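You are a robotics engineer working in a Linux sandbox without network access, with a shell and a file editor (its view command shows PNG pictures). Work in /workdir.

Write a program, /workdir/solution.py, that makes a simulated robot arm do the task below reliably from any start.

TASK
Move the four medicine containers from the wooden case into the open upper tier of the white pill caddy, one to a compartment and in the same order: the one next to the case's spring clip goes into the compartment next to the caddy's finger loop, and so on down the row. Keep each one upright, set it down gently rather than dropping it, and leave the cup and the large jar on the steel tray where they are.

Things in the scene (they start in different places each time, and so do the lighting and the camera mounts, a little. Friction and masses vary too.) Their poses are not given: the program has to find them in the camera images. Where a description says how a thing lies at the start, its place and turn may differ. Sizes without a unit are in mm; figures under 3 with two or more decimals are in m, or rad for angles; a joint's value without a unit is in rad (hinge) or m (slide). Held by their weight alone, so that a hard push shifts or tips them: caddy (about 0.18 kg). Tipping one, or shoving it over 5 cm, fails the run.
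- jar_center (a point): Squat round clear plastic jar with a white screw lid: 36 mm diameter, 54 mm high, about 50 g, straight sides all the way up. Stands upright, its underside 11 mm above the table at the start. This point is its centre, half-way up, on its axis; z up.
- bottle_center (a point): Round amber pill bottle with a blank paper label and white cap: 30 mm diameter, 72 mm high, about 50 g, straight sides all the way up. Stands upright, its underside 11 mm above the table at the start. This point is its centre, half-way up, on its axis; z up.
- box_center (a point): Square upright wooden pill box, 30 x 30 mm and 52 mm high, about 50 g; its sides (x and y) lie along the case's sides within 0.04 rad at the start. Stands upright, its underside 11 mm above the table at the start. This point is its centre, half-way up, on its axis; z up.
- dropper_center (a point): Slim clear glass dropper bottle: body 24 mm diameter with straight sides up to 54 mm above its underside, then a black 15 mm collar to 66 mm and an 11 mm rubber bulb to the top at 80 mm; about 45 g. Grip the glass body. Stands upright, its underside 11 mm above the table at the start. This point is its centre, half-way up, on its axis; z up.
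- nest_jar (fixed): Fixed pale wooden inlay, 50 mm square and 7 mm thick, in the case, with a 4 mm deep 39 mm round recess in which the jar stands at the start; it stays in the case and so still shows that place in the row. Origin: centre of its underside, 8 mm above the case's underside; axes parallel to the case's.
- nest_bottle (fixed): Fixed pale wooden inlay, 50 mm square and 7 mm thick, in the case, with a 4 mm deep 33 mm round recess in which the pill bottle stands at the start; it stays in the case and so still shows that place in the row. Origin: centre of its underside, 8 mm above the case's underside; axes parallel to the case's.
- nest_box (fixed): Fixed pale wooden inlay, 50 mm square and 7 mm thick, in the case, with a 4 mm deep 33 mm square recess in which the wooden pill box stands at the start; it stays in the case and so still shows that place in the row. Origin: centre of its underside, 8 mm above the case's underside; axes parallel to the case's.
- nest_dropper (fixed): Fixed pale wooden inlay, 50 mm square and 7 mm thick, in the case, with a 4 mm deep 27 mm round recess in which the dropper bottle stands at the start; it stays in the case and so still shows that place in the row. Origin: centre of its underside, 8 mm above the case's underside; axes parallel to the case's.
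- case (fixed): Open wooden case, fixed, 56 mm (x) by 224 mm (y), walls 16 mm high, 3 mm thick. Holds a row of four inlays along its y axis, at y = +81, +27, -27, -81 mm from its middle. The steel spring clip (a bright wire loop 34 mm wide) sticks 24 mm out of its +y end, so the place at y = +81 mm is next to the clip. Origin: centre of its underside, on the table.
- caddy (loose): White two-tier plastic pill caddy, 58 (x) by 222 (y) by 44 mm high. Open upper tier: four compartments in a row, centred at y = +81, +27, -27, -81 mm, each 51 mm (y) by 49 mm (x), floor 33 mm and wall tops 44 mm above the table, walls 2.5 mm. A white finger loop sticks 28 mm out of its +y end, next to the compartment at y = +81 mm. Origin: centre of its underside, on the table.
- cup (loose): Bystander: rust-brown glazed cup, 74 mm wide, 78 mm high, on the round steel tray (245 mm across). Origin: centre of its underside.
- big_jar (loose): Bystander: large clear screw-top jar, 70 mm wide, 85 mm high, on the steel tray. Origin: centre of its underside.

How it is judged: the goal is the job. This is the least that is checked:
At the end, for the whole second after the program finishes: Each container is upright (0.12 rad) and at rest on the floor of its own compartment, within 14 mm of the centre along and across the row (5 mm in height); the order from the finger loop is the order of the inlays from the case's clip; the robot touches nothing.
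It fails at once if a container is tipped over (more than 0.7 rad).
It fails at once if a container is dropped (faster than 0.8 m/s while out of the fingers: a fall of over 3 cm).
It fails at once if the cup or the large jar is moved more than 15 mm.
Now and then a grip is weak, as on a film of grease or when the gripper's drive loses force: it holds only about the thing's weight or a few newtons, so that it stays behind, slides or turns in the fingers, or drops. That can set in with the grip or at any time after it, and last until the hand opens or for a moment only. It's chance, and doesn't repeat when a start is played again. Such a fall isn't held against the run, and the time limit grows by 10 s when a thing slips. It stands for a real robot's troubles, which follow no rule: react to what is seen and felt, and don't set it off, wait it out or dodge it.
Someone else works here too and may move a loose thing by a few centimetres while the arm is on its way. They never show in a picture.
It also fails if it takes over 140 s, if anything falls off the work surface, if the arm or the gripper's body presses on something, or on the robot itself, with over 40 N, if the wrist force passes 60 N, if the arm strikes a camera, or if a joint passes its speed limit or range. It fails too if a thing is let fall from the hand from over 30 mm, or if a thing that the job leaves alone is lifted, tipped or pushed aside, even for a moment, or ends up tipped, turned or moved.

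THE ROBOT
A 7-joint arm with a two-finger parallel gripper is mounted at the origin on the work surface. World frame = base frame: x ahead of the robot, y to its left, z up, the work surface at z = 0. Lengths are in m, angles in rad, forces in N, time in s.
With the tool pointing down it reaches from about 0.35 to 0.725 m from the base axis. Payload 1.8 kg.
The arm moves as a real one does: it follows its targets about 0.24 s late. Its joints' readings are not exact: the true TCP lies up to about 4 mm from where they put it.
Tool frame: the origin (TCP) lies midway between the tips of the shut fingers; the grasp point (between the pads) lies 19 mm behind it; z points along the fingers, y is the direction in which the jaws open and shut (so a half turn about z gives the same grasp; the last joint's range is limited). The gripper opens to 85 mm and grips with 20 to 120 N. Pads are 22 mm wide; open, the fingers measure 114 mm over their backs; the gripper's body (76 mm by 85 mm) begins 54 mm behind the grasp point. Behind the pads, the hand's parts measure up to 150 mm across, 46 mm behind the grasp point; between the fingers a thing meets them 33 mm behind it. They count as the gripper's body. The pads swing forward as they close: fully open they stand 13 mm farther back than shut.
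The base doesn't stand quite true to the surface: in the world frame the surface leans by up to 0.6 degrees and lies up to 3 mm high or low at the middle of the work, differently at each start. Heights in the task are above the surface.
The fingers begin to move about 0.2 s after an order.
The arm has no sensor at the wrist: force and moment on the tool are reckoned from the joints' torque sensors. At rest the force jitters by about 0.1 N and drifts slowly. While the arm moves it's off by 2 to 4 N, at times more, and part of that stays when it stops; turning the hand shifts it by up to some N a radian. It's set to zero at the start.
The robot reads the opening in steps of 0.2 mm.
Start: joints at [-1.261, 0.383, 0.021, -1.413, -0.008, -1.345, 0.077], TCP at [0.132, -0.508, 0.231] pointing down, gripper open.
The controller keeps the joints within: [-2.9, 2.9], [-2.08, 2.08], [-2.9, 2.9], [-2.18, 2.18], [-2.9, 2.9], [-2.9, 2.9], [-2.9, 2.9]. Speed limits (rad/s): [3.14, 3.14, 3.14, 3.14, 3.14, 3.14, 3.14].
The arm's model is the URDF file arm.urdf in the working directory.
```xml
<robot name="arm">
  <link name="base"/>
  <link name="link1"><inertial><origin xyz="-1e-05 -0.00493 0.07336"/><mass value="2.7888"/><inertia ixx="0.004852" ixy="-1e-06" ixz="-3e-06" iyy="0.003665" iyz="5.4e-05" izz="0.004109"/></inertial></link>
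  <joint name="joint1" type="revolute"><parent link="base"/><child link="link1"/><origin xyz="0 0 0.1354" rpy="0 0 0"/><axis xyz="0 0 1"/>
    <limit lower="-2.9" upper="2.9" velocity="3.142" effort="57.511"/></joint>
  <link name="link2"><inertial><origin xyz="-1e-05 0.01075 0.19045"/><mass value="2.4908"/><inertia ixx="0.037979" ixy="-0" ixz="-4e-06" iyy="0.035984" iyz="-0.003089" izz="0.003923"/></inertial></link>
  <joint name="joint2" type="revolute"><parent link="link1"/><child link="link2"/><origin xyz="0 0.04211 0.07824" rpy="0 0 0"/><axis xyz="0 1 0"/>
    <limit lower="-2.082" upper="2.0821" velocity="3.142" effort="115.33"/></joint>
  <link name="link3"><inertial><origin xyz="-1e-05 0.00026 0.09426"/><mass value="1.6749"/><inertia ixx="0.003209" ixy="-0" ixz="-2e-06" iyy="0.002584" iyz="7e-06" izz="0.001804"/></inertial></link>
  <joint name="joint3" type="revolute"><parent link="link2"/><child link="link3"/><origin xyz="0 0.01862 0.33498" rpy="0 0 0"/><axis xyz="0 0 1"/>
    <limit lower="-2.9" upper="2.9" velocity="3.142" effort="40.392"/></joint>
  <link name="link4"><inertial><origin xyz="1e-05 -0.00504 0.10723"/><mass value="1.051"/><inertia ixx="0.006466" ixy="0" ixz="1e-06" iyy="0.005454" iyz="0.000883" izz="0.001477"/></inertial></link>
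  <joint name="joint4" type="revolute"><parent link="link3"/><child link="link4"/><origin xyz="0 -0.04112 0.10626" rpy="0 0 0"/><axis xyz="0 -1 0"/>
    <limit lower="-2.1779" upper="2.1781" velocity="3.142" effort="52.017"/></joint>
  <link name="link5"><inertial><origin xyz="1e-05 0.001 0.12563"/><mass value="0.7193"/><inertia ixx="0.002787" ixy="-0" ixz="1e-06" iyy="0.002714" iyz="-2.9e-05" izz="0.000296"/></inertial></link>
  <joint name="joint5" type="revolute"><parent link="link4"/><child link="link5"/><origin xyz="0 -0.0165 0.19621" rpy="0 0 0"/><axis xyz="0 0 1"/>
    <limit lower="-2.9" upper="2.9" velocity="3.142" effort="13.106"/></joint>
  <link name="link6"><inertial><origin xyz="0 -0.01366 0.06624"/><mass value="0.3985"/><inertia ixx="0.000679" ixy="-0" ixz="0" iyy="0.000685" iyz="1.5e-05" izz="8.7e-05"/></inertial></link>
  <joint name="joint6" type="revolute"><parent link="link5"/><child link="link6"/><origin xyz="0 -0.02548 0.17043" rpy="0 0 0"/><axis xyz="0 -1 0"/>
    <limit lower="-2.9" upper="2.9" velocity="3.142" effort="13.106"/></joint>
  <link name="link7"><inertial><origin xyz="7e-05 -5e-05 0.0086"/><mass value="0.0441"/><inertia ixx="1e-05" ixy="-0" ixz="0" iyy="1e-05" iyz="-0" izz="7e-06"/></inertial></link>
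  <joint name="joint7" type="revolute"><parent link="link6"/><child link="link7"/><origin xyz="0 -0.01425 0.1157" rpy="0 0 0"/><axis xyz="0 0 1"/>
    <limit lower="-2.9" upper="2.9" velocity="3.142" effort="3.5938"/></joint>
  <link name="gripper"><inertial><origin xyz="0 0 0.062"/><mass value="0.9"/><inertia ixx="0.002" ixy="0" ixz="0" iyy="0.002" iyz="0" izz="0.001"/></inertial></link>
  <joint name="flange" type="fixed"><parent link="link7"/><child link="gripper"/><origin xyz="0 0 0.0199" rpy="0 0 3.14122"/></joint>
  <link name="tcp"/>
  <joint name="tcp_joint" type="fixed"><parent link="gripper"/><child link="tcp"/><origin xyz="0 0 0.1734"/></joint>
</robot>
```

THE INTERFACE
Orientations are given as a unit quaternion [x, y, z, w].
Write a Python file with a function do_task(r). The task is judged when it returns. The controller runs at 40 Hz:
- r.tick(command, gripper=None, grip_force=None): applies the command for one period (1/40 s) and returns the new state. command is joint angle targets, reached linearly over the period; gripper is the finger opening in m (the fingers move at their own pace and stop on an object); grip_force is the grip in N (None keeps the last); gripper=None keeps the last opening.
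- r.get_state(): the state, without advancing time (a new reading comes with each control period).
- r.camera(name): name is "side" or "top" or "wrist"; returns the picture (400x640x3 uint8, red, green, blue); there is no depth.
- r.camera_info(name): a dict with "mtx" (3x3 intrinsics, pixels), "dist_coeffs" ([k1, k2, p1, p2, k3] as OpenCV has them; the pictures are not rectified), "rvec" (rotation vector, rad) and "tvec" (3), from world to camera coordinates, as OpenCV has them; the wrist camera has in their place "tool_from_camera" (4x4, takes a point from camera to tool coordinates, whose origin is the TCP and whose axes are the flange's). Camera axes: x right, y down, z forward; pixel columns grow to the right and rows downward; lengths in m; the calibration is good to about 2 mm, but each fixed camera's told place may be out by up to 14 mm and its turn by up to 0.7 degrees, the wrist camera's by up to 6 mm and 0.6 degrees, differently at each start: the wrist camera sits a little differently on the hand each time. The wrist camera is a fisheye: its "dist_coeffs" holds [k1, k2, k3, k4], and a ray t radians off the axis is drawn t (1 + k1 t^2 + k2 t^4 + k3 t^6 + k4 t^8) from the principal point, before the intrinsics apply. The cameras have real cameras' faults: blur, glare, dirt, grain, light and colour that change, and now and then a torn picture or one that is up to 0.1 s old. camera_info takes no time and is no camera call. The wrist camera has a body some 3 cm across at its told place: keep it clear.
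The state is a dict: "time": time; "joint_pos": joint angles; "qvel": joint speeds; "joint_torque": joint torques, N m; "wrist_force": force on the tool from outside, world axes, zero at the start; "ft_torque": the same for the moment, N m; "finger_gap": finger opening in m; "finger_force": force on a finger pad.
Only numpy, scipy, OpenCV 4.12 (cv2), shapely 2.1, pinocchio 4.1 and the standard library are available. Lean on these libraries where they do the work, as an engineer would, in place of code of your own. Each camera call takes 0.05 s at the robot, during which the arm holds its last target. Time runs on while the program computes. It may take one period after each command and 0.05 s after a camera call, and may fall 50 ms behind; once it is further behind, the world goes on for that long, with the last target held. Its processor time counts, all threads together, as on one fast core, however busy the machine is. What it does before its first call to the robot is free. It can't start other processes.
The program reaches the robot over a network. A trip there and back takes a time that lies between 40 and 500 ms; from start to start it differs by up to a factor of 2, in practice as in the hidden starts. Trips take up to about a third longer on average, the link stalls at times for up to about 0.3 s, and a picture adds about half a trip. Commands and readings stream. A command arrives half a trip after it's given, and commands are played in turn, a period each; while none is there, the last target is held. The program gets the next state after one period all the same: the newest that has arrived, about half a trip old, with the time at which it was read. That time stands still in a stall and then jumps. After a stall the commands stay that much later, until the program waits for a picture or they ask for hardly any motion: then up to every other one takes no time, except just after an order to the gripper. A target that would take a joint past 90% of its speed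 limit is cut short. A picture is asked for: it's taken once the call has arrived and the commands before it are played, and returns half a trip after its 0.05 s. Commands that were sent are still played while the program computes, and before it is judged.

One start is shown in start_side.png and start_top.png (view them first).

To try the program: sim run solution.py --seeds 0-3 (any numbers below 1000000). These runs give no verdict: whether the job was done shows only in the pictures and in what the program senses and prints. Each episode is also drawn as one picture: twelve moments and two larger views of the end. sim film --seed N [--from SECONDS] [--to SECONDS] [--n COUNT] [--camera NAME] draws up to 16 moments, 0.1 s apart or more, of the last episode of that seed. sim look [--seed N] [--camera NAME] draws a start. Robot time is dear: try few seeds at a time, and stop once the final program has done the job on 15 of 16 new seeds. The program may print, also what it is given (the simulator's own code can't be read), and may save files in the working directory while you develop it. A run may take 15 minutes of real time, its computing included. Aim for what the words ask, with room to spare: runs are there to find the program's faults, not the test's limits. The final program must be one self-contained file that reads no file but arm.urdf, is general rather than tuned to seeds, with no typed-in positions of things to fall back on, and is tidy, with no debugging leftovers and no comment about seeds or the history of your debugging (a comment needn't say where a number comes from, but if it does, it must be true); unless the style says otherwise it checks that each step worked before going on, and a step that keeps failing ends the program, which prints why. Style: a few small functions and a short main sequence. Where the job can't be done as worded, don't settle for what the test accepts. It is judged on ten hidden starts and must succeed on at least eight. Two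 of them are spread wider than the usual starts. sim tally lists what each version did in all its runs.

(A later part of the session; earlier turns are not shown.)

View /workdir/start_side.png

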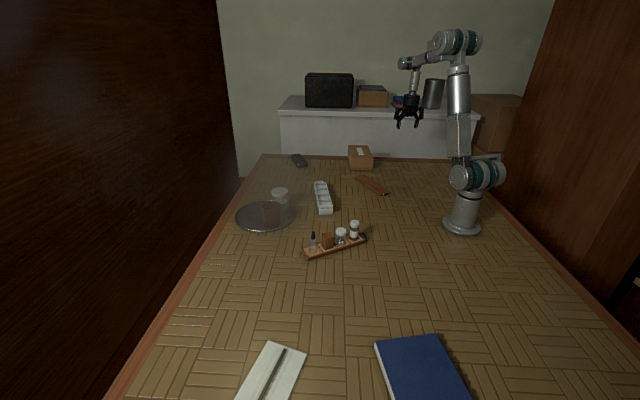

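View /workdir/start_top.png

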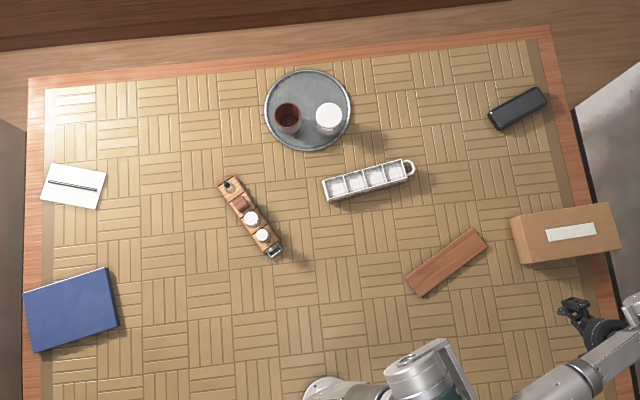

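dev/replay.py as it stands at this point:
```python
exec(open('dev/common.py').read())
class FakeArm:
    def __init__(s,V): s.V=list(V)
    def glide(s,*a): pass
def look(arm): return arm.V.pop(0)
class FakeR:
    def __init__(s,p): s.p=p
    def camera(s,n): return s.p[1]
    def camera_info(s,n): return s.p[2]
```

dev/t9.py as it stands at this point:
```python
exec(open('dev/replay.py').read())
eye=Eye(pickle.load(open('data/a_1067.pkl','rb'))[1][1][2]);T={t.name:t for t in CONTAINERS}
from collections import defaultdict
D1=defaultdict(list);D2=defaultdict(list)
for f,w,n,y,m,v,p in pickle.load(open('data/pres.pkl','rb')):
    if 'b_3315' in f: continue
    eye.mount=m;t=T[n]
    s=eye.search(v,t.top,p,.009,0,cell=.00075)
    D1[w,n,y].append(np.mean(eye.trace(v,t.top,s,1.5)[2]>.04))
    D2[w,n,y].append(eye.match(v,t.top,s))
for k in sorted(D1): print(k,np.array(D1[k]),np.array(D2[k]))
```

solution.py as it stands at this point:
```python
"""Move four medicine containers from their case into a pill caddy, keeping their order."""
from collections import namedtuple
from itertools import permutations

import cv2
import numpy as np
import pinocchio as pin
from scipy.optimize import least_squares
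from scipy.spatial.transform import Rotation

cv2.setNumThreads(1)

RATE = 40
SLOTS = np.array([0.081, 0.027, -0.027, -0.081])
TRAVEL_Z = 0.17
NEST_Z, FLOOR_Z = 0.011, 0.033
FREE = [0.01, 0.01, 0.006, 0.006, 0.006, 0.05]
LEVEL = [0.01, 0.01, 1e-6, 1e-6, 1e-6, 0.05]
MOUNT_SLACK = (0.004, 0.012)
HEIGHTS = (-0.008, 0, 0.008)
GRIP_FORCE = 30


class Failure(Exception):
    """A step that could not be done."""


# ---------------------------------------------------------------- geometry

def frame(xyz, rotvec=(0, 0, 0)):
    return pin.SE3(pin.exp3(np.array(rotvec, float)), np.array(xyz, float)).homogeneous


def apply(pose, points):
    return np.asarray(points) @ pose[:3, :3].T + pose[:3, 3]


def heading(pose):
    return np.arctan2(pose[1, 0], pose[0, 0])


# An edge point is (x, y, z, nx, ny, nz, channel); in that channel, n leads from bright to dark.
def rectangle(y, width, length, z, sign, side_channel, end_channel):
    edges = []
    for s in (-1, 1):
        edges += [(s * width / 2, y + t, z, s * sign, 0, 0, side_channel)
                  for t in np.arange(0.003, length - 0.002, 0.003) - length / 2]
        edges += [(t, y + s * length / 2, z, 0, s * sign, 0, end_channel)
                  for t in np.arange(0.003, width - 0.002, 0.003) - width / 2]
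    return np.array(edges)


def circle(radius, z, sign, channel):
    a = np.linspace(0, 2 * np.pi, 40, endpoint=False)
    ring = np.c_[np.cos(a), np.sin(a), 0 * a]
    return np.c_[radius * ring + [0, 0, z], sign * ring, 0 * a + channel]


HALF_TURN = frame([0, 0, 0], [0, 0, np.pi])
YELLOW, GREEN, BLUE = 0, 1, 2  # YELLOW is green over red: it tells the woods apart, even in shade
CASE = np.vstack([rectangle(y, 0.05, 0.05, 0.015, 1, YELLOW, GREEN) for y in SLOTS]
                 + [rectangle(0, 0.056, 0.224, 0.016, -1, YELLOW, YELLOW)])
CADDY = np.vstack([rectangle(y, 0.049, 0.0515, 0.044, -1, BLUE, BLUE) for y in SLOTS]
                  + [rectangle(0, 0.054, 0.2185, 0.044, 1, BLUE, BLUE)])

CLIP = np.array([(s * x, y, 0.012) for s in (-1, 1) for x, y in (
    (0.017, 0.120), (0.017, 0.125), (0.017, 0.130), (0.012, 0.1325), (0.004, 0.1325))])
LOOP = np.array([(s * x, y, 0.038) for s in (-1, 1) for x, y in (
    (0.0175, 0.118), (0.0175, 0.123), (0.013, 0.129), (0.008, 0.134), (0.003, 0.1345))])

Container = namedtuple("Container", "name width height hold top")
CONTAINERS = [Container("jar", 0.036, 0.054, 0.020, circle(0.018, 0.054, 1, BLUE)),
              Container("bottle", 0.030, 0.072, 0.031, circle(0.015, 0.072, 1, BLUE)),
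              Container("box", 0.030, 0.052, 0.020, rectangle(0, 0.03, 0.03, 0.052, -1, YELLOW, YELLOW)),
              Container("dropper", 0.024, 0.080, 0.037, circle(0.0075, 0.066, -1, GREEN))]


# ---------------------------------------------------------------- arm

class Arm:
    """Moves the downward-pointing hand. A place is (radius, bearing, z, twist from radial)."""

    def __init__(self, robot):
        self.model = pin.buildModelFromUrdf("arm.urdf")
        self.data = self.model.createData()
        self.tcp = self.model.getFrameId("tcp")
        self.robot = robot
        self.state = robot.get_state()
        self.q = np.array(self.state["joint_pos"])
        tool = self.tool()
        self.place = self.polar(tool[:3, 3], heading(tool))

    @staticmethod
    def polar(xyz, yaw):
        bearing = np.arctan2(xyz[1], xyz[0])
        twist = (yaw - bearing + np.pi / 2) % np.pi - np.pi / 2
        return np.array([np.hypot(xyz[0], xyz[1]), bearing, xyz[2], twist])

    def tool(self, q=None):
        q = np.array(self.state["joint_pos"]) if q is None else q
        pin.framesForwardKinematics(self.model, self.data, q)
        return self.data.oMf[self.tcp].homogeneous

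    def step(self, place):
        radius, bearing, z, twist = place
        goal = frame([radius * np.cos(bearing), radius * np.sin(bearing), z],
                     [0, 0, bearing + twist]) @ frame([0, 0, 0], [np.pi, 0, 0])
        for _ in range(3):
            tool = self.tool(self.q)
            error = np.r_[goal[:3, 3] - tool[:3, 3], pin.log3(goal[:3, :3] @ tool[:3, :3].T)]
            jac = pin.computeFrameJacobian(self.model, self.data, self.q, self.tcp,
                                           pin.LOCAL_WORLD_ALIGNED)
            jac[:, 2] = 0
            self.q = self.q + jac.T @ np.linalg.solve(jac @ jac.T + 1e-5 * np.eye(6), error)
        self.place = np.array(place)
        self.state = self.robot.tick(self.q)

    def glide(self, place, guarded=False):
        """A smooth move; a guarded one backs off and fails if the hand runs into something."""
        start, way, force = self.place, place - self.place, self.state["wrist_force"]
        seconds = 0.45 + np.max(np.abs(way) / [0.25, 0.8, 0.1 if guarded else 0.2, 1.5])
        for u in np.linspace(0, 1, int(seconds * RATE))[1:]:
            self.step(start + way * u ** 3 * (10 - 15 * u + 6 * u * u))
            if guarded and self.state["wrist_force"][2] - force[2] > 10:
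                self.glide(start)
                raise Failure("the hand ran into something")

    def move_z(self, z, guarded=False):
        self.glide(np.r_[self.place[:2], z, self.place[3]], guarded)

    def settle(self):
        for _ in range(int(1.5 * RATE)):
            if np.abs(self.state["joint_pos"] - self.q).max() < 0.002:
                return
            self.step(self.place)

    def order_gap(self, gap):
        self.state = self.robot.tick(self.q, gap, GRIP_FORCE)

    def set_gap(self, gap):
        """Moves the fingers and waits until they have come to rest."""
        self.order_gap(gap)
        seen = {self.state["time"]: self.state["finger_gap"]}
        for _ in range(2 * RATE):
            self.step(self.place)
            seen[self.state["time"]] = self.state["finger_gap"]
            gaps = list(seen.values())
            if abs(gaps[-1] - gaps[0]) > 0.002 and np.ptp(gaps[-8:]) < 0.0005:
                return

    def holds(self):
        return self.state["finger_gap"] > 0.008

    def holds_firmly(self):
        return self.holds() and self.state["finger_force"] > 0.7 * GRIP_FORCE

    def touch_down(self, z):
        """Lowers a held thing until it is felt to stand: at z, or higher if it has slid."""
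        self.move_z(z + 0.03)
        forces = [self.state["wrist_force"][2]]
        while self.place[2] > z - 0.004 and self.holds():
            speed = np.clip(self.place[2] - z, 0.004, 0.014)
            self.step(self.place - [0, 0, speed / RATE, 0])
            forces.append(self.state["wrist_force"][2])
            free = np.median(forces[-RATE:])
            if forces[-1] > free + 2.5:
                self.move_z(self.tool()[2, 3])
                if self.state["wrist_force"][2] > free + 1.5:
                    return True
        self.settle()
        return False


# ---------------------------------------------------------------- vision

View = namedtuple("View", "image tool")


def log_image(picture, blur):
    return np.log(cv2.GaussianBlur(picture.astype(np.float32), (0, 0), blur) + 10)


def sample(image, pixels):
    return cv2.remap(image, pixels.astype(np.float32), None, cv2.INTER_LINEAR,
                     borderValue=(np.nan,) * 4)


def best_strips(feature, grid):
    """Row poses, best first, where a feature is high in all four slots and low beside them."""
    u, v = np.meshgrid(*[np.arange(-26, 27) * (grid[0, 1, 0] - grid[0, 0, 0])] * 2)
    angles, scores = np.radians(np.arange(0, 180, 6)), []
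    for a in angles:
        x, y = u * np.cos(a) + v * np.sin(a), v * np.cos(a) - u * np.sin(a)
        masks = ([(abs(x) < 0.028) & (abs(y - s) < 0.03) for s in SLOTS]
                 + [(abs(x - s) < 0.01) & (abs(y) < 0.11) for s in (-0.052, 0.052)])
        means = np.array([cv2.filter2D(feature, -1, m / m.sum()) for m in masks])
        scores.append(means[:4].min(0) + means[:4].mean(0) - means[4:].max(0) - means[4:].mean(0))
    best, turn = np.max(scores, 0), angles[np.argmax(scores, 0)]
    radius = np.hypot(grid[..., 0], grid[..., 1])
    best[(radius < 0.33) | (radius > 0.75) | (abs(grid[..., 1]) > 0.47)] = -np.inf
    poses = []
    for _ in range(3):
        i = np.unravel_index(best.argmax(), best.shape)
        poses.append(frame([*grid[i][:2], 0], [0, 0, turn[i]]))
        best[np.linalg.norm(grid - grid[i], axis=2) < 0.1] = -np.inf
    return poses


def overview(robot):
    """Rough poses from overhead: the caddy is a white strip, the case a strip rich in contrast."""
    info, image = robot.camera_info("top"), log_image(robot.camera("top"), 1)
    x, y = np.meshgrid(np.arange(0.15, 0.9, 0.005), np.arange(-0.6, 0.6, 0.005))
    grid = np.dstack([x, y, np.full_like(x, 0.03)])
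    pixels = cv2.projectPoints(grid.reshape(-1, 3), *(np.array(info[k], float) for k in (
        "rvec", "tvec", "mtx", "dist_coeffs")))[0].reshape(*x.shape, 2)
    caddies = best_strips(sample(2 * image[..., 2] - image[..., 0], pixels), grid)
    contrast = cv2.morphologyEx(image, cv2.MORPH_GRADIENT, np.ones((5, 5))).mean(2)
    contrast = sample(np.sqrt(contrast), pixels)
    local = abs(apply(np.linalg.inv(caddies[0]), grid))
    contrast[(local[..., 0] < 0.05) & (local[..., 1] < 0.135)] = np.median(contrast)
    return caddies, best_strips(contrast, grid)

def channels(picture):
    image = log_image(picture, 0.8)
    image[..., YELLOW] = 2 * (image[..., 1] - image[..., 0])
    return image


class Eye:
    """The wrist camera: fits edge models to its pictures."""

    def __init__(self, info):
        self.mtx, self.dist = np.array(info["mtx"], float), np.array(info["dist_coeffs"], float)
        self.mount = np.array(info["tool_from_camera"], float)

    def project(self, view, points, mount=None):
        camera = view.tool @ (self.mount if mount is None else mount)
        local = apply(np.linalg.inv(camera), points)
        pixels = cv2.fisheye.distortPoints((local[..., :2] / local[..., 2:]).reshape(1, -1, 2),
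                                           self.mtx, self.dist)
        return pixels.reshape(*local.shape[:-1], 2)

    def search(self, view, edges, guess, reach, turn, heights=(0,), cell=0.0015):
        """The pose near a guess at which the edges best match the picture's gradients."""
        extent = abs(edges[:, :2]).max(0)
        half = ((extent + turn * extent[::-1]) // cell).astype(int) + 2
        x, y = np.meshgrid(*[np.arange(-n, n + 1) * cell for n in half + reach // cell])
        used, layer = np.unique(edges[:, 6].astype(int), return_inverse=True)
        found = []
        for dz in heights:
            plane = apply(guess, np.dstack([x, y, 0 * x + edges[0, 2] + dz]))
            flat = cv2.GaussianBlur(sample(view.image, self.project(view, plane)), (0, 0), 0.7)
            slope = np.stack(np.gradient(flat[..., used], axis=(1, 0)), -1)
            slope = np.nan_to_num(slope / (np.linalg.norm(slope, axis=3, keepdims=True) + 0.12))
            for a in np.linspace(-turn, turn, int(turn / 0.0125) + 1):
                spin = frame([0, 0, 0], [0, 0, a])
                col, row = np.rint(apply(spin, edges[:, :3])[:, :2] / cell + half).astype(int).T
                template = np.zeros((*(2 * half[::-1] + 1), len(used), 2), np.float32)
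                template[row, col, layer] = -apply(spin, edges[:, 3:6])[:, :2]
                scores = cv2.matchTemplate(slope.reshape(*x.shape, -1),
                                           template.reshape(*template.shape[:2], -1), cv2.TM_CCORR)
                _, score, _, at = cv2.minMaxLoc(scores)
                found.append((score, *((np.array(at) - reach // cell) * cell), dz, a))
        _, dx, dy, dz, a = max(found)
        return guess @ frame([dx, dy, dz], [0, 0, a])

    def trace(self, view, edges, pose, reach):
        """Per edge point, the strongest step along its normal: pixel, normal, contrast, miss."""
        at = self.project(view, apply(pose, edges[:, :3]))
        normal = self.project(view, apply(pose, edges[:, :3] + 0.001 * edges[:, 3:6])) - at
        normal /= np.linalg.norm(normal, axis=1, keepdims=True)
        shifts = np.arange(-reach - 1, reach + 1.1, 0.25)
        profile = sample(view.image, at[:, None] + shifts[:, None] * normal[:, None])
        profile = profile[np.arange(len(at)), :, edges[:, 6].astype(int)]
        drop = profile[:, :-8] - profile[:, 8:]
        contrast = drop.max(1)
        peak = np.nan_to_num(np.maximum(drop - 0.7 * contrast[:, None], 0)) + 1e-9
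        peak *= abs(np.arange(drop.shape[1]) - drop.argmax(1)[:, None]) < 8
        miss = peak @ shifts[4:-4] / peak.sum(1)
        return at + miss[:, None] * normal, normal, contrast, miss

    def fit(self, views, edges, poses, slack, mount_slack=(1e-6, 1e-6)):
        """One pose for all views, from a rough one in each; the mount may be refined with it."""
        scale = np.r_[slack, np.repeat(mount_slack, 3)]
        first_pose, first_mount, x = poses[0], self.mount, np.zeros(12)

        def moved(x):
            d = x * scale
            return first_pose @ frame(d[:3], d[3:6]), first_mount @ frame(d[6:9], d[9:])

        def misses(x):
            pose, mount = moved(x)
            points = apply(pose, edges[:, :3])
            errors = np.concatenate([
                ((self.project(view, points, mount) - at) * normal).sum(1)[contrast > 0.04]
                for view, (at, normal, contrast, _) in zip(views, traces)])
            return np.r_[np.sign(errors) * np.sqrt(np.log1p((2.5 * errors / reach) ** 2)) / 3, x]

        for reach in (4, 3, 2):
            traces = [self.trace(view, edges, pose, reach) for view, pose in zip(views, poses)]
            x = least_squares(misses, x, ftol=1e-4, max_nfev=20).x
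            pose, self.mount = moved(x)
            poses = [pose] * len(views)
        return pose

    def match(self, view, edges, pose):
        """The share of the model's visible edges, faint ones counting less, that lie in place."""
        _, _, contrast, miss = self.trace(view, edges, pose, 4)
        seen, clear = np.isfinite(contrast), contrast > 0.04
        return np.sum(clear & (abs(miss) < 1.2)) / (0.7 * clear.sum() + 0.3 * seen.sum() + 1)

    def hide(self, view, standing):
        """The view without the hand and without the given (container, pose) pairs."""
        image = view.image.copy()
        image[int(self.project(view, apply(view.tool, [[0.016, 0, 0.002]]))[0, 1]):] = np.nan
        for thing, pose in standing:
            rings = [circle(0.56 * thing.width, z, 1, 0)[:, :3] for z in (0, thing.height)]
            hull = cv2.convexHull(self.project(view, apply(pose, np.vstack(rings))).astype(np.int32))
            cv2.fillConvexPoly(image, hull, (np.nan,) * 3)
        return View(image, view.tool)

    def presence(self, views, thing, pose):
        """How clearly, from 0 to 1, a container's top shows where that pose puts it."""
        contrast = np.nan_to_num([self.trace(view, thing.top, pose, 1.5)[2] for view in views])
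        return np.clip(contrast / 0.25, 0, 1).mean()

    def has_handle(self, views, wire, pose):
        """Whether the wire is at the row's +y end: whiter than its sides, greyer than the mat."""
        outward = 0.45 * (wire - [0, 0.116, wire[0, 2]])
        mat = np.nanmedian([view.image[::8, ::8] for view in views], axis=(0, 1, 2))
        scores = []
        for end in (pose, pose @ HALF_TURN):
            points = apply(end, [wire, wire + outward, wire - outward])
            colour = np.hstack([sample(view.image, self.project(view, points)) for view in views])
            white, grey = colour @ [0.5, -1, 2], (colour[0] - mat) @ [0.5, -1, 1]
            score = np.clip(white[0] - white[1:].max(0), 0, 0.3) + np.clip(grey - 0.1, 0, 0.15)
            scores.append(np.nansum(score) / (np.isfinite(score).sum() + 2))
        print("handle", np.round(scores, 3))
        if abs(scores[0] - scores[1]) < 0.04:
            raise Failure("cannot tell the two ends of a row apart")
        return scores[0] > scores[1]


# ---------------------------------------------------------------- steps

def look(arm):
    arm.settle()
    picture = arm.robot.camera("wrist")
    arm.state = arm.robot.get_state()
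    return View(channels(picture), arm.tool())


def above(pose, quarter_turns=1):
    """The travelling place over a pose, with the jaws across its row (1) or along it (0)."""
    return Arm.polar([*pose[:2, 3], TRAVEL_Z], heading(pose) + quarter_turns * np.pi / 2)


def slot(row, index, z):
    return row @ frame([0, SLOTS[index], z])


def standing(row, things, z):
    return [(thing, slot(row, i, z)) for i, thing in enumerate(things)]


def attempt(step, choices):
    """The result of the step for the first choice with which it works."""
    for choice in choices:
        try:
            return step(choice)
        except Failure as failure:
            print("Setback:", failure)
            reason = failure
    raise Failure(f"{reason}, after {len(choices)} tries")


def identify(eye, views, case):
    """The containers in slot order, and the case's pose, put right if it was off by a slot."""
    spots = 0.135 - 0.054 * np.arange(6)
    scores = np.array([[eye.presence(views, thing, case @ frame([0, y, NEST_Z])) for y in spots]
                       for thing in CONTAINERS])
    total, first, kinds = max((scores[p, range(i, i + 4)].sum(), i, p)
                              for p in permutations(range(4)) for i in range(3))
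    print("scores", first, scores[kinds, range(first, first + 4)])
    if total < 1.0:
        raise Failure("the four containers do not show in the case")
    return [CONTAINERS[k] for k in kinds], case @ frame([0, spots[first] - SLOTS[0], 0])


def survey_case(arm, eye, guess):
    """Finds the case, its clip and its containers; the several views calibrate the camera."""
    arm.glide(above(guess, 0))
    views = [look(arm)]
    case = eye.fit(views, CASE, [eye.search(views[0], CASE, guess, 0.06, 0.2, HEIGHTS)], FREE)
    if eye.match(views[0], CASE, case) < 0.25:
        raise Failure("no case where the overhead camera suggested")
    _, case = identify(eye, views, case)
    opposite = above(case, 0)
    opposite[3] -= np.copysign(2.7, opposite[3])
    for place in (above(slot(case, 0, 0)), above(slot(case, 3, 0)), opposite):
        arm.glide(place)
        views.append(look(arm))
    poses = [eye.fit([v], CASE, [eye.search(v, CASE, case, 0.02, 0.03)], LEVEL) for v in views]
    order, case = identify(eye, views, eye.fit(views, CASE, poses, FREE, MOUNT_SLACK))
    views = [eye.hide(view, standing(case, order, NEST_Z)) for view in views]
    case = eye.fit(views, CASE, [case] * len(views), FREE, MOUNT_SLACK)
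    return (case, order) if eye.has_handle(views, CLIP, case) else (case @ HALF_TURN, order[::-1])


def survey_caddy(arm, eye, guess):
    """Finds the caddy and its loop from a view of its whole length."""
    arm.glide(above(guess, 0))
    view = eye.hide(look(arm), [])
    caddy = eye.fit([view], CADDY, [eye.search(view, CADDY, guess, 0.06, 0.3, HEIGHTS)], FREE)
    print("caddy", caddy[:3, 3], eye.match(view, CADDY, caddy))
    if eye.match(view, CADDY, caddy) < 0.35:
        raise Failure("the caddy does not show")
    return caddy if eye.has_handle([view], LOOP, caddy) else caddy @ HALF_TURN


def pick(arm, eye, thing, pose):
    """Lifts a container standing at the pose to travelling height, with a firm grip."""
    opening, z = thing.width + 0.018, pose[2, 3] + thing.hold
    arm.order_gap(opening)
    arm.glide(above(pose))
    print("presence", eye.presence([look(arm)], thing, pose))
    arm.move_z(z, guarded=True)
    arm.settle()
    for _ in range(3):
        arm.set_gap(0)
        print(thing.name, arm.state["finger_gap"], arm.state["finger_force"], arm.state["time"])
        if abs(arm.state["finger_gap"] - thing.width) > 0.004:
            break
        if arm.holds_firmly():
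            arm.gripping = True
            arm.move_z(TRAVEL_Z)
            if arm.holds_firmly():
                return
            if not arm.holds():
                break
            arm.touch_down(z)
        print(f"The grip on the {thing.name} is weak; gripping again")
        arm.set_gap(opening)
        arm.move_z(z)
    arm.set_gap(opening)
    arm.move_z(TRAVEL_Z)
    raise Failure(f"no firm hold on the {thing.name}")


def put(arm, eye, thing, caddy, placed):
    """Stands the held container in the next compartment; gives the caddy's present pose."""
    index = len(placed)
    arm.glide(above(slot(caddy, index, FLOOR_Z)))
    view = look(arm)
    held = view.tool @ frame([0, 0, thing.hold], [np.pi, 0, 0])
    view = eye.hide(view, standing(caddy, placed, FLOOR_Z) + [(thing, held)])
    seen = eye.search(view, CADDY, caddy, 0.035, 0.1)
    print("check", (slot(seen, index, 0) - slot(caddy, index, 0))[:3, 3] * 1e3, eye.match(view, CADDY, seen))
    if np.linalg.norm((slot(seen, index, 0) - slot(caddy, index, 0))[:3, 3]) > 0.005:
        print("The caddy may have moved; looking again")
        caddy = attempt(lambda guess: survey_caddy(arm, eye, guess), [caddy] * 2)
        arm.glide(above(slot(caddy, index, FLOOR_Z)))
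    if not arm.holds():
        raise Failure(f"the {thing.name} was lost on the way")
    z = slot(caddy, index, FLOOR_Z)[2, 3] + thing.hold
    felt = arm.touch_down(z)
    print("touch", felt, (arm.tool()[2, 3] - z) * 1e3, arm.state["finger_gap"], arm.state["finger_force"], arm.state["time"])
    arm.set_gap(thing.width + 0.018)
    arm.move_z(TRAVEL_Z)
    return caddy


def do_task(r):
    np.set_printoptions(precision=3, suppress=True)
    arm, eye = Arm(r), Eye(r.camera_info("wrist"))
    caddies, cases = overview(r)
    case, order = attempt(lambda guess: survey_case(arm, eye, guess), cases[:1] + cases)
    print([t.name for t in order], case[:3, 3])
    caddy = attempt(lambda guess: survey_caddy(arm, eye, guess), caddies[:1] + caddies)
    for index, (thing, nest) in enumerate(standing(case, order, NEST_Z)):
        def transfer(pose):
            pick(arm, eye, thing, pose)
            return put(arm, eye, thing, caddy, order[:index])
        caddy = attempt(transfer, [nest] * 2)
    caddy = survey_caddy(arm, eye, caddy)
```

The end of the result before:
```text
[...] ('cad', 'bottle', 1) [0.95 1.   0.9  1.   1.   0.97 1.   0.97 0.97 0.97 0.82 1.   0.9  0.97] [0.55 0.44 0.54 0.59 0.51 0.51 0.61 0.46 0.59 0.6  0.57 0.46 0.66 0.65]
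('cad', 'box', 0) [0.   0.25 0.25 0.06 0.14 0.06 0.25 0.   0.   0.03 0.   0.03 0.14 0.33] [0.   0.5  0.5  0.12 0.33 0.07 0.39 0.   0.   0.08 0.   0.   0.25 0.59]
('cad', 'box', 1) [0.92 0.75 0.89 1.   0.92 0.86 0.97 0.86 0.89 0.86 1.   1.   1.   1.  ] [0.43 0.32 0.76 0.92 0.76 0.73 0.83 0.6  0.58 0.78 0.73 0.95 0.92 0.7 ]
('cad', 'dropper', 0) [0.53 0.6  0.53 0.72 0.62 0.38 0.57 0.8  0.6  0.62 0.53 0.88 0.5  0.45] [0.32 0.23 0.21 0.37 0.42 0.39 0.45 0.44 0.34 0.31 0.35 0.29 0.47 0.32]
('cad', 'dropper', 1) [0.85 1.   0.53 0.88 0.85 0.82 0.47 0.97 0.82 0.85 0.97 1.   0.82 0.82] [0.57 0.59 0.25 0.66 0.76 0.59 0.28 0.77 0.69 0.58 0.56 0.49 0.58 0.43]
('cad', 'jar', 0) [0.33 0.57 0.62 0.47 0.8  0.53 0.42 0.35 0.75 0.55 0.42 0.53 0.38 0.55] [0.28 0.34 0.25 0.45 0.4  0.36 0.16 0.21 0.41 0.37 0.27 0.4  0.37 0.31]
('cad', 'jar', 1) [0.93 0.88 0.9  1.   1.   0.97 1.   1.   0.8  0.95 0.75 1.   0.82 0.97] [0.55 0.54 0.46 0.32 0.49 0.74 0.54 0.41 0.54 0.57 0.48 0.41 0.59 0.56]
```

```bash
cd /workdir; cp solution.py dev/v2.py; cat > solution.py <<'E'
"""Move four medicine containers from their case into a pill caddy, keeping their order.

The overhead camera gives rough places. The wrist camera then fits edge models of the case, the
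caddy and the containers' tops. Grips and set-downs are checked by finger gap and by force.
"""
from collections import namedtuple
from itertools import permutations

import cv2
import numpy as np
import pinocchio as pin
from scipy.optimize import least_squares

cv2.setNumThreads(1)

RATE = 40
TRAVEL_Z = 0.17  # TCP height at which a held container clears everything else
GRIP_FORCE = 30
FINGER_ROOM = 0.018  # how much wider than a container the fingers open
SLOTS = np.array([0.081, 0.027, -0.027, -0.081])  # along a row, from its clip or loop
NEST_Z, FLOOR_Z = 0.011, 0.033  # where a container stands in the case and in the caddy

# How far a fit expects things to be off: a row (shift, then turn) and the wrist camera's mount.
FREE = [0.01, 0.01, 0.006, 0.006, 0.006, 0.05]
LEVEL = [0.01, 0.01, 1e-6, 1e-6, 1e-6, 0.05]
MOUNT_SLACK = (0.004, 0.012)
HEIGHTS = (-0.008, 0, 0.008)

# Channels of a wrist view. YELLOW is green over red: it tells the woods apart, even in shade.
YELLOW, GREEN, BLUE = 0, 1, 2
GREYNESS = np.array([0.5, -1, 1])  # blue over red, from those channels
FAINT = 0.04  # the least step in a channel that counts as an edge


class Failure(Exception):
    """A step that could not be done."""


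# ---------------------------------------------------------------- shapes

def frame(xyz, rotvec=(0, 0, 0)):
    return pin.SE3(pin.exp3(np.array(rotvec, float)), np.array(xyz, float)).homogeneous


def apply(pose, points):
    return np.asarray(points) @ pose[:3, :3].T + pose[:3, 3]


def heading(pose):
    return np.arctan2(pose[1, 0], pose[0, 0])


def distance(pose, other):
    return np.linalg.norm((pose - other)[:2, 3])


def slot(row, index, z):
    return row @ frame([0, SLOTS[index], z])


def standing(row, things, z):
    return [(thing, slot(row, i, z)) for i, thing in enumerate(things)]


# An edge point is (x, y, z, nx, ny, nz, channel); in that channel, n leads from bright to dark.
# The sign is 1 for a shape that is bright inside and -1 for one that is dark inside.
def rectangle(y, width, length, z, sign, side_channel, end_channel):
    edges = []
    for s in (-1, 1):
        edges += [(s * width / 2, y + t, z, s * sign, 0, 0, side_channel)
                  for t in np.arange(0.003, length - 0.002, 0.003) - length / 2]
        edges += [(t, y + s * length / 2, z, 0, s * sign, 0, end_channel)
                  for t in np.arange(0.003, width - 0.002, 0.003) - width / 2]
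    return np.array(edges)


def circle(radius, z, sign=1, channel=BLUE):
    a = np.linspace(0, 2 * np.pi, 40, endpoint=False)
    ring = np.c_[np.cos(a), np.sin(a), 0 * a]
    return np.c_[radius * ring + [0, 0, z], sign * ring, 0 * a + channel]


HALF_TURN = frame([0, 0, 0], [0, 0, np.pi])
CASE = np.vstack([rectangle(y, 0.05, 0.05, 0.015, 1, YELLOW, GREEN) for y in SLOTS]
                 + [rectangle(0, 0.056, 0.224, 0.016, -1, YELLOW, YELLOW)])
CADDY = np.vstack([rectangle(y, 0.049, 0.0515, 0.044, -1, BLUE, BLUE) for y in SLOTS]
                  + [rectangle(0, 0.054, 0.2185, 0.044, 1, BLUE, BLUE)])
CLIP = np.array([(s * x, y, 0.012) for s in (-1, 1) for x, y in (
    (0.017, 0.120), (0.017, 0.125), (0.017, 0.130), (0.012, 0.1325), (0.004, 0.1325))])
LOOP = np.array([(s * x, y, 0.040) for s in (-1, 1) for x, y in (
    (0.0175, 0.118), (0.0175, 0.123), (0.013, 0.129), (0.008, 0.134), (0.003, 0.1345))])

# hold: the TCP's height over the underside in the grip; top: the outline seen from above;
# tint: channel weights that give over 1 for the top's colour, taken relative to the mat's.
Container = namedtuple("Container", "name width height hold top tint")
CONTAINERS = [
    Container("jar", 0.036, 0.054, 0.020, circle(0.018, 0.054), 8 * GREYNESS),
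    Container("bottle", 0.030, 0.072, 0.031, circle(0.015, 0.072), 8 * GREYNESS),
    Container("box", 0.030, 0.052, 0.020, rectangle(0, 0.03, 0.03, 0.052, -1, YELLOW, YELLOW),
              (-9, 0, 0)),
    Container("dropper", 0.024, 0.080, 0.037, circle(0.0075, 0.066, -1, GREEN), (0, -4, 0)),
]


# ---------------------------------------------------------------- arm

def polar(xyz, yaw):
    """A place of the downward-pointing hand: (radius, bearing, z, twist from radial)."""
    bearing = np.arctan2(xyz[1], xyz[0])
    twist = (yaw - bearing + np.pi) % (2 * np.pi) - np.pi
    return np.array([np.clip(np.hypot(xyz[0], xyz[1]), 0.3, 0.75), bearing, xyz[2], twist])


def above(pose, broadside=False, back=0.0):
    """The travelling place over a pose, jaws across its row, or along it for a broadside view."""
    yaw = heading(pose) + (0 if broadside else np.pi / 2)
    if np.cos(yaw - np.arctan2(pose[1, 3], pose[0, 3])) < 0:
        yaw += np.pi
    return polar([pose[0, 3] - back * np.cos(yaw), pose[1, 3] - back * np.sin(yaw), TRAVEL_Z], yaw)


class Arm:
    """Streams moves between places and works the gripper."""

    def __init__(self, robot):
        self.model = pin.buildModelFromUrdf("arm.urdf")
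        self.data, self.tcp = self.model.createData(), self.model.getFrameId("tcp")
        self.robot, self.state = robot, robot.get_state()
        self.q = np.array(self.state["joint_pos"])
        self.place = polar(self.tool()[:3, 3], heading(self.tool()))

    def tool(self, q=None):
        q = np.array(self.state["joint_pos"]) if q is None else q
        pin.framesForwardKinematics(self.model, self.data, q)
        return self.data.oMf[self.tcp].homogeneous

    def step(self, place):
        radius, bearing, z, twist = self.place = place
        goal = frame([radius * np.cos(bearing), radius * np.sin(bearing), z],
                     [0, 0, bearing + twist]) @ frame([0, 0, 0], [np.pi, 0, 0])
        for _ in range(3):
            tool = self.tool(self.q)
            error = np.r_[goal[:3, 3] - tool[:3, 3], pin.log3(goal[:3, :3] @ tool[:3, :3].T)]
            jac = pin.computeFrameJacobian(self.model, self.data, self.q, self.tcp,
                                           pin.LOCAL_WORLD_ALIGNED)
            jac[:, 2] = 0  # the third joint rests, which keeps the elbow up
            self.q = self.q + jac.T @ np.linalg.solve(jac @ jac.T + 1e-5 * np.eye(6), error)
        self.state = self.robot.tick(self.q)

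    def glide(self, place, guarded=False):
        """A smooth move; a guarded one backs off and fails if the hand runs into something."""
        start, way, force = self.place, place - self.place, self.state["wrist_force"][2]
        seconds = 0.45 + np.max(np.abs(way) / [0.25, 0.8, 0.1 if guarded else 0.2, 1.5])
        for u in np.linspace(0, 1, int(seconds * RATE))[1:]:
            self.step(start + way * u ** 3 * (10 - 15 * u + 6 * u * u))
            if guarded and self.state["wrist_force"][2] > force + 12:
                self.glide(start)
                raise Failure("the hand ran into something")

    def move_z(self, z, guarded=False):
        self.glide(np.r_[self.place[:2], z, self.place[3]], guarded)

    def settle(self):
        for _ in range(int(1.5 * RATE)):
            if np.abs(self.state["joint_pos"] - self.q).max() < 0.002:
                return
            self.step(self.place)

    def order_gap(self, gap):
        self.state = self.robot.tick(self.q, gap, GRIP_FORCE)

    def set_gap(self, gap):
        """Moves the fingers and waits until they have come to rest."""
        self.order_gap(gap)
        seen = {self.state["time"]: self.state["finger_gap"]}
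        for _ in range(2 * RATE):
            self.step(self.place)
            seen[self.state["time"]] = self.state["finger_gap"]
            gaps = list(seen.values())
            if abs(gaps[-1] - gaps[0]) > 0.002 and np.ptp(gaps[-8:]) < 0.0005:
                return

    def holds(self):
        return self.state["finger_gap"] > 0.008

    def lift(self):
        """Eases a gripped thing out of its recess and raises it, as long as the grip is firm."""
        for z in (self.place[2] + 0.008, TRAVEL_Z, None):
            if not self.holds() or self.state["finger_force"] < 0.7 * GRIP_FORCE:
                return False
            if z is not None:
                self.move_z(z)
        return True

    def touch_down(self, z):
        """Lowers a held thing until it is felt to stand: at about z, or higher if it has slid."""
        self.move_z(min(self.place[2], z + 0.03))
        forces = [self.state["wrist_force"][2]]
        while self.place[2] > z - 0.004 and self.holds():
            speed = np.clip(self.place[2] - z, 0.004, 0.014)
            self.step(self.place - [0, 0, speed / RATE, 0])
            forces.append(self.state["wrist_force"][2])
            free = np.median(forces[-RATE:])
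            if forces[-1] > free + 2.5:
                self.move_z(self.tool()[2, 3])
                if self.state["wrist_force"][2] > free + 1.5:
                    return
        self.settle()


# ---------------------------------------------------------------- vision

View = namedtuple("View", "image tool")


def log_image(picture, blur):
    return np.log(cv2.GaussianBlur(picture.astype(np.float32), (0, 0), blur) + 10)


def sample(image, pixels):
    return cv2.remap(image, pixels.astype(np.float32), None, cv2.INTER_LINEAR,
                     borderValue=(np.nan,) * 4)


def best_strips(feature, grid):
    """Row poses, best first, where a feature is high in all four slots and low beside them."""
    u, v = np.meshgrid(*[np.arange(-26, 27) * (grid[0, 1, 0] - grid[0, 0, 0])] * 2)
    feature = np.nan_to_num(feature, nan=np.nanmedian(feature))
    angles, scores = np.radians(np.arange(0, 180, 6)), []
    for a in angles:
        x, y = u * np.cos(a) + v * np.sin(a), v * np.cos(a) - u * np.sin(a)
        masks = ([(abs(x) < 0.028) & (abs(y - s) < 0.03) for s in SLOTS]
                 + [(abs(x - s) < 0.01) & (abs(y) < 0.11) for s in (-0.052, 0.052)])
        means = np.array([cv2.filter2D(feature, -1, m / m.sum()) for m in masks])
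        scores.append(means[:4].min(0) + means[:4].mean(0) - means[4:].max(0) - means[4:].mean(0))
    best, turn = np.max(scores, 0), angles[np.argmax(scores, 0)]
    radius = np.hypot(grid[..., 0], grid[..., 1])
    best[(radius < 0.33) | (radius > 0.75) | (abs(grid[..., 1]) > 0.47)] = -np.inf
    poses = []
    for _ in range(3):
        i = np.unravel_index(best.argmax(), best.shape)
        poses.append(frame([*grid[i][:2], 0], [0, 0, turn[i]]))
        best[np.linalg.norm(grid - grid[i], axis=2) < 0.1] = -np.inf
    return poses


def overview(robot):
    """Rough poses from overhead: the caddy is a white strip, the case a strip rich in contrast."""
    info, image = robot.camera_info("top"), log_image(robot.camera("top"), 1)
    x, y = np.meshgrid(np.arange(0.15, 0.9, 0.005), np.arange(-0.6, 0.6, 0.005))
    grid = np.dstack([x, y, np.full_like(x, 0.03)])
    lens = [np.array(info[key], float) for key in ("rvec", "tvec", "mtx", "dist_coeffs")]
    pixels = cv2.projectPoints(grid.reshape(-1, 3), *lens)[0].reshape(*x.shape, 2)
    caddies = best_strips(sample(2 * image[..., 2] - image[..., 0], pixels), grid)
    contrast = cv2.morphologyEx(image, cv2.MORPH_GRADIENT, np.ones((5, 5))).mean(2)
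    contrast = sample(np.sqrt(contrast), pixels)
    local = abs(apply(np.linalg.inv(caddies[0]), grid))
    contrast[(local[..., 0] < 0.05) & (local[..., 1] < 0.135)] = np.nan
    return best_strips(contrast, grid), caddies


def look(arm):
    arm.settle()
    image = log_image(arm.robot.camera("wrist"), 0.8)
    image[..., YELLOW] = 2 * (image[..., 1] - image[..., 0])
    arm.state = arm.robot.get_state()
    return View(image, arm.tool())


def mat_colour(views):
    return np.nanmedian([view.image[::8, ::8] for view in views], axis=(0, 1, 2))


class Eye:
    """The wrist camera: fits edge models to its views."""

    def __init__(self, info):
        self.mtx, self.dist = np.array(info["mtx"], float), np.array(info["dist_coeffs"], float)
        self.mount = np.array(info["tool_from_camera"], float)

    def project(self, view, points, mount=None):
        camera = view.tool @ (self.mount if mount is None else mount)
        local = apply(np.linalg.inv(camera), points)
        rays = (local[..., :2] / local[..., 2:]).reshape(1, -1, 2)
        return cv2.fisheye.distortPoints(rays, self.mtx, self.dist).reshape(*local.shape[:-1], 2)

    def colours(self, view, pose, points):
        return sample(view.image, self.project(view, apply(pose, points)))

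    def hide(self, view, things):
        """The view without the hand and without the given (container, pose) pairs."""
        image = view.image.copy()
        image[int(self.project(view, apply(view.tool, [[0.016, 0, 0.002]]))[0, 1]):] = np.nan
        for thing, pose in things:
            rings = np.vstack([circle(0.56 * thing.width, z)[:, :3] for z in (0, thing.height)])
            hull = cv2.convexHull(self.project(view, apply(pose, rings)).astype(np.int32))
            cv2.fillConvexPoly(image, hull, (np.nan,) * 3)
        return View(image, view.tool)

    def search(self, view, edges, guess, reach, turn, heights=(0,), cell=0.0015):
        """The pose near a guess at which the edges best match the picture's gradients."""
        extent = abs(edges[:, :2]).max(0)
        half = ((extent + turn * extent[::-1]) // cell).astype(int) + 2
        x, y = np.meshgrid(*[np.arange(-n, n + 1) * cell for n in half + reach // cell])
        used, layer = np.unique(edges[:, 6].astype(int), return_inverse=True)
        found = []
        for dz in heights:
            flat = self.colours(view, guess, np.dstack([x, y, 0 * x + edges[0, 2] + dz]))
            flat = cv2.GaussianBlur(flat, (0, 0), 0.7)
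            slope = np.stack(np.gradient(flat[..., used], axis=(1, 0)), -1)
            slope = np.nan_to_num(slope / (np.linalg.norm(slope, axis=3, keepdims=True) + 0.12))
            for a in np.linspace(-turn, turn, int(turn / 0.0125) + 1):
                spin = frame([0, 0, 0], [0, 0, a])
                col, row = np.rint(apply(spin, edges[:, :3])[:, :2] / cell + half).astype(int).T
                template = np.zeros((*(2 * half[::-1] + 1), len(used), 2), np.float32)
                template[row, col, layer] = -apply(spin, edges[:, 3:6])[:, :2]
                scores = cv2.matchTemplate(slope.reshape(*x.shape, -1),
                                           template.reshape(*template.shape[:2], -1), cv2.TM_CCORR)
                _, score, _, at = cv2.minMaxLoc(scores)
                found.append((score, *((np.array(at) - reach // cell) * cell), dz, a))
        _, dx, dy, dz, a = max(found)
        return guess @ frame([dx, dy, dz], [0, 0, a])

    def trace(self, view, edges, pose, reach):
        """Per edge point, the strongest step along its normal: pixel, normal, contrast, miss."""
        at = self.project(view, apply(pose, edges[:, :3]))
        normal = self.project(view, apply(pose, edges[:, :3] + 0.001 * edges[:, 3:6])) - at
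        normal /= np.linalg.norm(normal, axis=1, keepdims=True)
        shifts = np.arange(-reach - 1, reach + 1.1, 0.25)
        profile = sample(view.image, at[:, None] + shifts[:, None] * normal[:, None])
        profile = profile[np.arange(len(at)), :, edges[:, 6].astype(int)]
        drop = profile[:, :-8] - profile[:, 8:]
        contrast = drop.max(1)
        peak = np.nan_to_num(np.maximum(drop - 0.7 * contrast[:, None], 0)) + 1e-9
        peak *= abs(np.arange(drop.shape[1]) - drop.argmax(1)[:, None]) < 8
        miss = peak @ shifts[4:-4] / peak.sum(1)
        return at + miss[:, None] * normal, normal, contrast, miss

    def fit(self, views, edges, poses, slack, mount_slack=(1e-6, 1e-6)):
        """One pose for all views, from a rough one in each; the mount may be refined with it."""
        scale = np.r_[slack, np.repeat(mount_slack, 3)]
        first_pose, first_mount, x = poses[0], self.mount, np.zeros(12)

        def moved(x):
            d = x * scale
            return first_pose @ frame(d[:3], d[3:6]), first_mount @ frame(d[6:9], d[9:])

        def misses(x):
            pose, mount = moved(x)
            points = apply(pose, edges[:, :3])
            errors = np.concatenate([
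                ((self.project(view, points, mount) - at) * normal).sum(1)[contrast > FAINT]
                for view, (at, normal, contrast, _) in zip(views, traces)])
            return np.r_[np.sign(errors) * np.sqrt(np.log1p((2.5 * errors / reach) ** 2)) / 3, x]

        for reach in (4, 3, 2):
            traces = [self.trace(view, edges, pose, reach) for view, pose in zip(views, poses)]
            x = least_squares(misses, x, ftol=1e-4, max_nfev=20).x
            pose, self.mount = moved(x)
            poses = [pose] * len(views)
        return pose

    def find(self, view, edges, guess, reach, turn, level=False):
        """Search, then fit; `level` keeps the guess's height and lean."""
        rough = self.search(view, edges, guess, reach, turn, (0,) if level else HEIGHTS)
        return self.fit([view], edges, [rough], LEVEL if level else FREE)

    def match(self, view, edges, pose):
        """The share of the model's visible edges, faint ones counting less, that lie in place."""
        _, _, contrast, miss = self.trace(view, edges, pose, 4)
        seen, clear = np.isfinite(contrast), contrast > FAINT
        return np.sum(clear & (abs(miss) < 1.2)) / (0.7 * clear.sum() + 0.3 * seen.sum() + 1)

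    def identify(self, views, case):
        """The case's pose, put right if it was off by a slot, and its containers in order."""
        spots = 0.135 - 0.054 * np.arange(6)
        contrast = [[[self.trace(view, thing.top, case @ frame([0, y, NEST_Z]), 1.5)[2]
                      for view in views] for y in spots] for thing in CONTAINERS]
        scores = np.array([np.clip(np.nan_to_num(c) / 0.25, 0, 1).mean((1, 2)) for c in contrast])
        total, first, kinds = max((scores[p, range(i, i + 4)].sum(), i, p)
                                  for p in permutations(range(4)) for i in range(3))
        if total < 1:
            raise Failure("the four containers do not show in the case")
        return case @ frame([0, spots[first] - SLOTS[0], 0]), [CONTAINERS[k] for k in kinds]

    def has_handle(self, views, wire, pose):
        """Whether the wire is at the row's +y end: whiter than its sides, greyer than the mat."""
        outward, scores = 0.45 * (wire - [0, 0.116, wire[0, 2]]), []
        for end in (pose, pose @ HALF_TURN):
            colour = np.hstack([self.colours(view, end, [wire, wire + outward, wire - outward])
                                for view in views])
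            grey = (colour - mat_colour(views)) @ GREYNESS
            white = grey + colour[..., BLUE]
            score = np.clip(white[0] - white[1:].max(0), 0, 0.3) + np.clip(grey[0] - 0.1, 0, 0.15)
            scores.append(np.nansum(score) / (np.isfinite(score).sum() + 2))
        if abs(scores[0] - scores[1]) < 0.03:
            raise Failure("the two ends of a row look alike")
        return scores[0] > scores[1]

    def stands(self, view, thing, pose):
        """Whether a container's top shows near the pose, in outline and in colour."""
        pose = self.search(view, thing.top, pose, 0.009, 0, cell=0.00075)
        outline = np.mean(self.trace(view, thing.top, pose, 1.5)[2] > FAINT)
        colour = np.median(self.colours(view, pose, [thing.top[:, :3] * [0.5, 0.5, 1]])[0], axis=0)
        return outline > 0.65 and (colour - mat_colour([view])) @ thing.tint > 1


# ---------------------------------------------------------------- steps

def survey(step, arm, eye, guesses):
    """Runs a survey step at the best guess, there once more, and then at the other guesses."""
    for guess in guesses[:1] + guesses:
        try:
            return step(arm, eye, guess)
        except Failure as failure:
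            reason = str(failure)
            print(f"Setback: {reason}")
    raise Failure(reason)


def survey_case(arm, eye, guess):
    """Finds the case, its clip and its containers; the several views calibrate the camera."""
    arm.glide(above(guess, broadside=True))
    views = [look(arm)]
    case = eye.find(views[0], CASE, guess, 0.06, 0.2)
    if eye.match(views[0], CASE, case) < 0.25:
        raise Failure("the case does not show")
    case, _ = eye.identify(views, case)
    opposite = above(case, broadside=True)
    opposite[3] = arm.place[3] - np.copysign(2.7, arm.place[3])
    for place in (above(slot(case, 0, 0)), above(slot(case, 3, 0)), opposite):
        arm.glide(place)
        views.append(look(arm))
    poses = [eye.find(view, CASE, case, 0.02, 0.03, level=True) for view in views]
    case, order = eye.identify(views, eye.fit(views, CASE, poses, FREE, MOUNT_SLACK))
    views = [eye.hide(view, standing(case, order, NEST_Z)) for view in views]
    case = eye.fit(views, CASE, [case] * len(views), FREE, MOUNT_SLACK)
    return (case, order) if eye.has_handle(views, CLIP, case) else (case @ HALF_TURN, order[::-1])


def survey_caddy(arm, eye, caddy):
    """Finds the caddy and its loop, from so nearly straight above that its sides hardly show."""
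    for _ in range(3):
        arm.glide(above(caddy, broadside=True, back=0.04))
        view, guess = eye.hide(look(arm), []), caddy
        caddy = eye.find(view, CADDY, guess, 0.06, 0.3)
        if eye.match(view, CADDY, caddy) < 0.3:
            break
        if distance(caddy, guess) < 0.01:
            return caddy if eye.has_handle([view], LOOP, caddy) else caddy @ HALF_TURN
    raise Failure("the caddy does not show")


def pick(arm, thing, nest):
    """Lifts a container from its nest; a weak grip is set back and taken again."""
    opening, z = thing.width + FINGER_ROOM, nest[2, 3] + thing.hold
    arm.order_gap(opening)
    arm.glide(above(nest))
    arm.settle()
    for _ in range(3):
        arm.move_z(z, guarded=True)
        arm.settle()
        arm.set_gap(0)
        if abs(arm.state["finger_gap"] - thing.width) < 0.004 and arm.lift():
            return True
        print(f"Setback: no firm hold on the {thing.name}")
        if arm.holds():
            arm.touch_down(z)
        still_there = arm.holds()
        arm.set_gap(opening)
        if not still_there:
            break
    arm.move_z(TRAVEL_Z)
    return False


def caddy_unmoved(arm, eye, thing, caddy, placed):
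    """Whether the compartment under the held container is still where it was measured."""
    view = look(arm)
    held = view.tool @ frame([0, 0, thing.hold], [np.pi, 0, 0])
    view = eye.hide(view, standing(caddy, placed, FLOOR_Z) + [(thing, held)])
    seen = eye.find(view, CADDY, caddy, 0.035, 0.1, level=True)
    return distance(slot(seen, len(placed), 0), slot(caddy, len(placed), 0)) < 0.0045


def put(arm, eye, thing, caddy, placed):
    """Stands the held container in the next compartment. Gives success and the caddy's pose."""
    for just_surveyed in (False, True, True):
        if just_surveyed:
            arm.move_z(TRAVEL_Z)
            caddy = survey(survey_caddy, arm, eye, [caddy])
        goal = slot(caddy, len(placed), FLOOR_Z)
        z = goal[2, 3] + thing.hold
        arm.glide(above(goal))
        if just_surveyed or caddy_unmoved(arm, eye, thing, caddy, placed):
            if arm.holds():
                arm.touch_down(z)
            if arm.tool()[2, 3] < z + 0.007 or caddy_unmoved(arm, eye, thing, caddy, placed):
                held_to_the_end = arm.holds()
                arm.set_gap(thing.width + FINGER_ROOM)
                arm.move_z(TRAVEL_Z)
                return held_to_the_end or eye.stands(look(arm), thing, goal), caddy
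        print("Setback: the caddy may have moved")
    raise Failure(f"the {thing.name} does not go into its compartment")


def transfer(arm, eye, thing, nest, caddy, placed):
    """Takes one container across, again if it stayed behind. Gives the caddy's latest pose."""
    for _ in range(3):
        if pick(arm, thing, nest):
            done, caddy = put(arm, eye, thing, caddy, placed)
            if done:
                return caddy
        arm.glide(above(nest))
        if not any(eye.stands(look(arm), thing, nest) for _ in range(2)):
            raise Failure(f"the {thing.name} stands neither in its nest nor in its compartment")
    raise Failure(f"the {thing.name} keeps slipping from the fingers")


def confirm(arm, eye, caddy, order):
    caddy = survey(survey_caddy, arm, eye, [caddy])
    view = look(arm)
    for thing, pose in standing(caddy, order, FLOOR_Z):
        if not eye.stands(view, thing, pose):
            raise Failure(f"the last look does not show the {thing.name} in its compartment")


def do_task(r):
    arm, eye = Arm(r), Eye(r.camera_info("wrist"))
    try:
        case_guesses, caddy_guesses = overview(r)
        case, order = survey(survey_case, arm, eye, case_guesses)
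        caddy = survey(survey_caddy, arm, eye, caddy_guesses)
        for index, (thing, nest) in enumerate(standing(case, order, NEST_Z)):
            caddy = transfer(arm, eye, thing, nest, caddy, order[:index])
        confirm(arm, eye, caddy, order)
        print("Done. From the finger loop:", ", ".join(thing.name for thing in order))
    except Failure as failure:
        print(f"Stopped: {failure}")
E
python3 - <<'E'
s=open('dev/common.py').read()
s+='''
def channels(p):
    image = log_image(p, 0.8); image[..., YELLOW] = 2 * (image[..., 1] - image[..., 0]); return image
'''
open('dev/common.py','w').write(s)
E
cat > dev/t9.py <<'E'
exec(open('dev/replay.py').read())
eye=Eye(pickle.load(open('data/a_1067.pkl','rb'))[1][1][2]);T={t.name:t for t in CONTAINERS}
from collections import defaultdict
D1=defaultdict(list);D2=defaultdict(list)
for f,w,n,y,m,v,p in pickle.load(open('data/pres.pkl','rb')):
    if 'b_3315' in f: continue
    eye.mount=m;t=T[n]
    D1[w,n,y].append(int(eye.stands(v,t,p)));s=eye.search(v,t.top,p,.009,0,cell=.00075)
    D2[w,n,y].append(np.mean(eye.trace(v,t.top,s,1.5)[2]>.04))
for k in sorted(D1): print(k,np.array(D1[k]),np.array(D2[k]) if k[0]=='nest' and k[2] else '')
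E
python3 dev/t9.py
```

```text
('cad', 'bottle', 0) [0 0 0 0 0 0 0 0 0 0 0 0 0 0] 
('cad', 'bottle', 1) [1 1 1 1 1 1 1 1 1 1 1 1 1 1] 
('cad', 'box', 0) [0 0 0 0 0 0 0 0 0 0 0 0 0 0] 
('cad', 'box', 1) [1 1 1 1 1 1 1 1 1 1 1 1 1 1] 
('cad', 'dropper', 0) [0 0 0 0 0 0 0 0 0 0 0 0 0 0] 
('cad', 'dropper', 1) [1 1 0 1 1 1 0 1 1 1 1 1 1 0] 
('cad', 'jar', 0) [0 0 0 0 1 0 0 0 1 0 0 0 0 0] 
('cad', 'jar', 1) [1 1 1 1 1 1 1 1 1 1 1 1 1 1] 
('nest', 'bottle', 0) [0 0 0 0 0 0 0 0 0 0 0] 
('nest', 'bottle', 1) [0 1 1 1 1 1 1 1 1 1 1 1 1 1] [0.6  1.   1.   1.   1.   0.97 1.   1.   1.   1.   1.   1.   1.   1.  ]
('nest', 'box', 0) [0 0 0 0 0 0 0 0 0] 
('nest', 'box', 1) [1 1 0 1 1 1 1 1 1 1 1 1 1 1] [0.78 1.   0.53 0.69 0.81 0.78 0.75 0.78 0.89 0.86 0.75 0.94 0.67 0.97]
('nest', 'dropper', 0) [0 1 0 0 0 1 0 0 0 0] 
('nest', 'dropper', 1) [1 1 1 1 1 1 1 1 1 1 1 1 1 1] [1.   0.88 0.85 1.   0.9  1.   1.   1.   1.   1.   1.   0.88 1.   0.82]
('nest', 'jar', 0) [0 0 0 0 0 0 0 0 0 0 0 0] 
('nest', 'jar', 1) [1 1 1 1 1 1 1 1 1 1 1 1 1 1] [1.   1.   1.   1.   1.   1.   1.   1.   1.   1.   0.97 1.   1.   1.  ]
```

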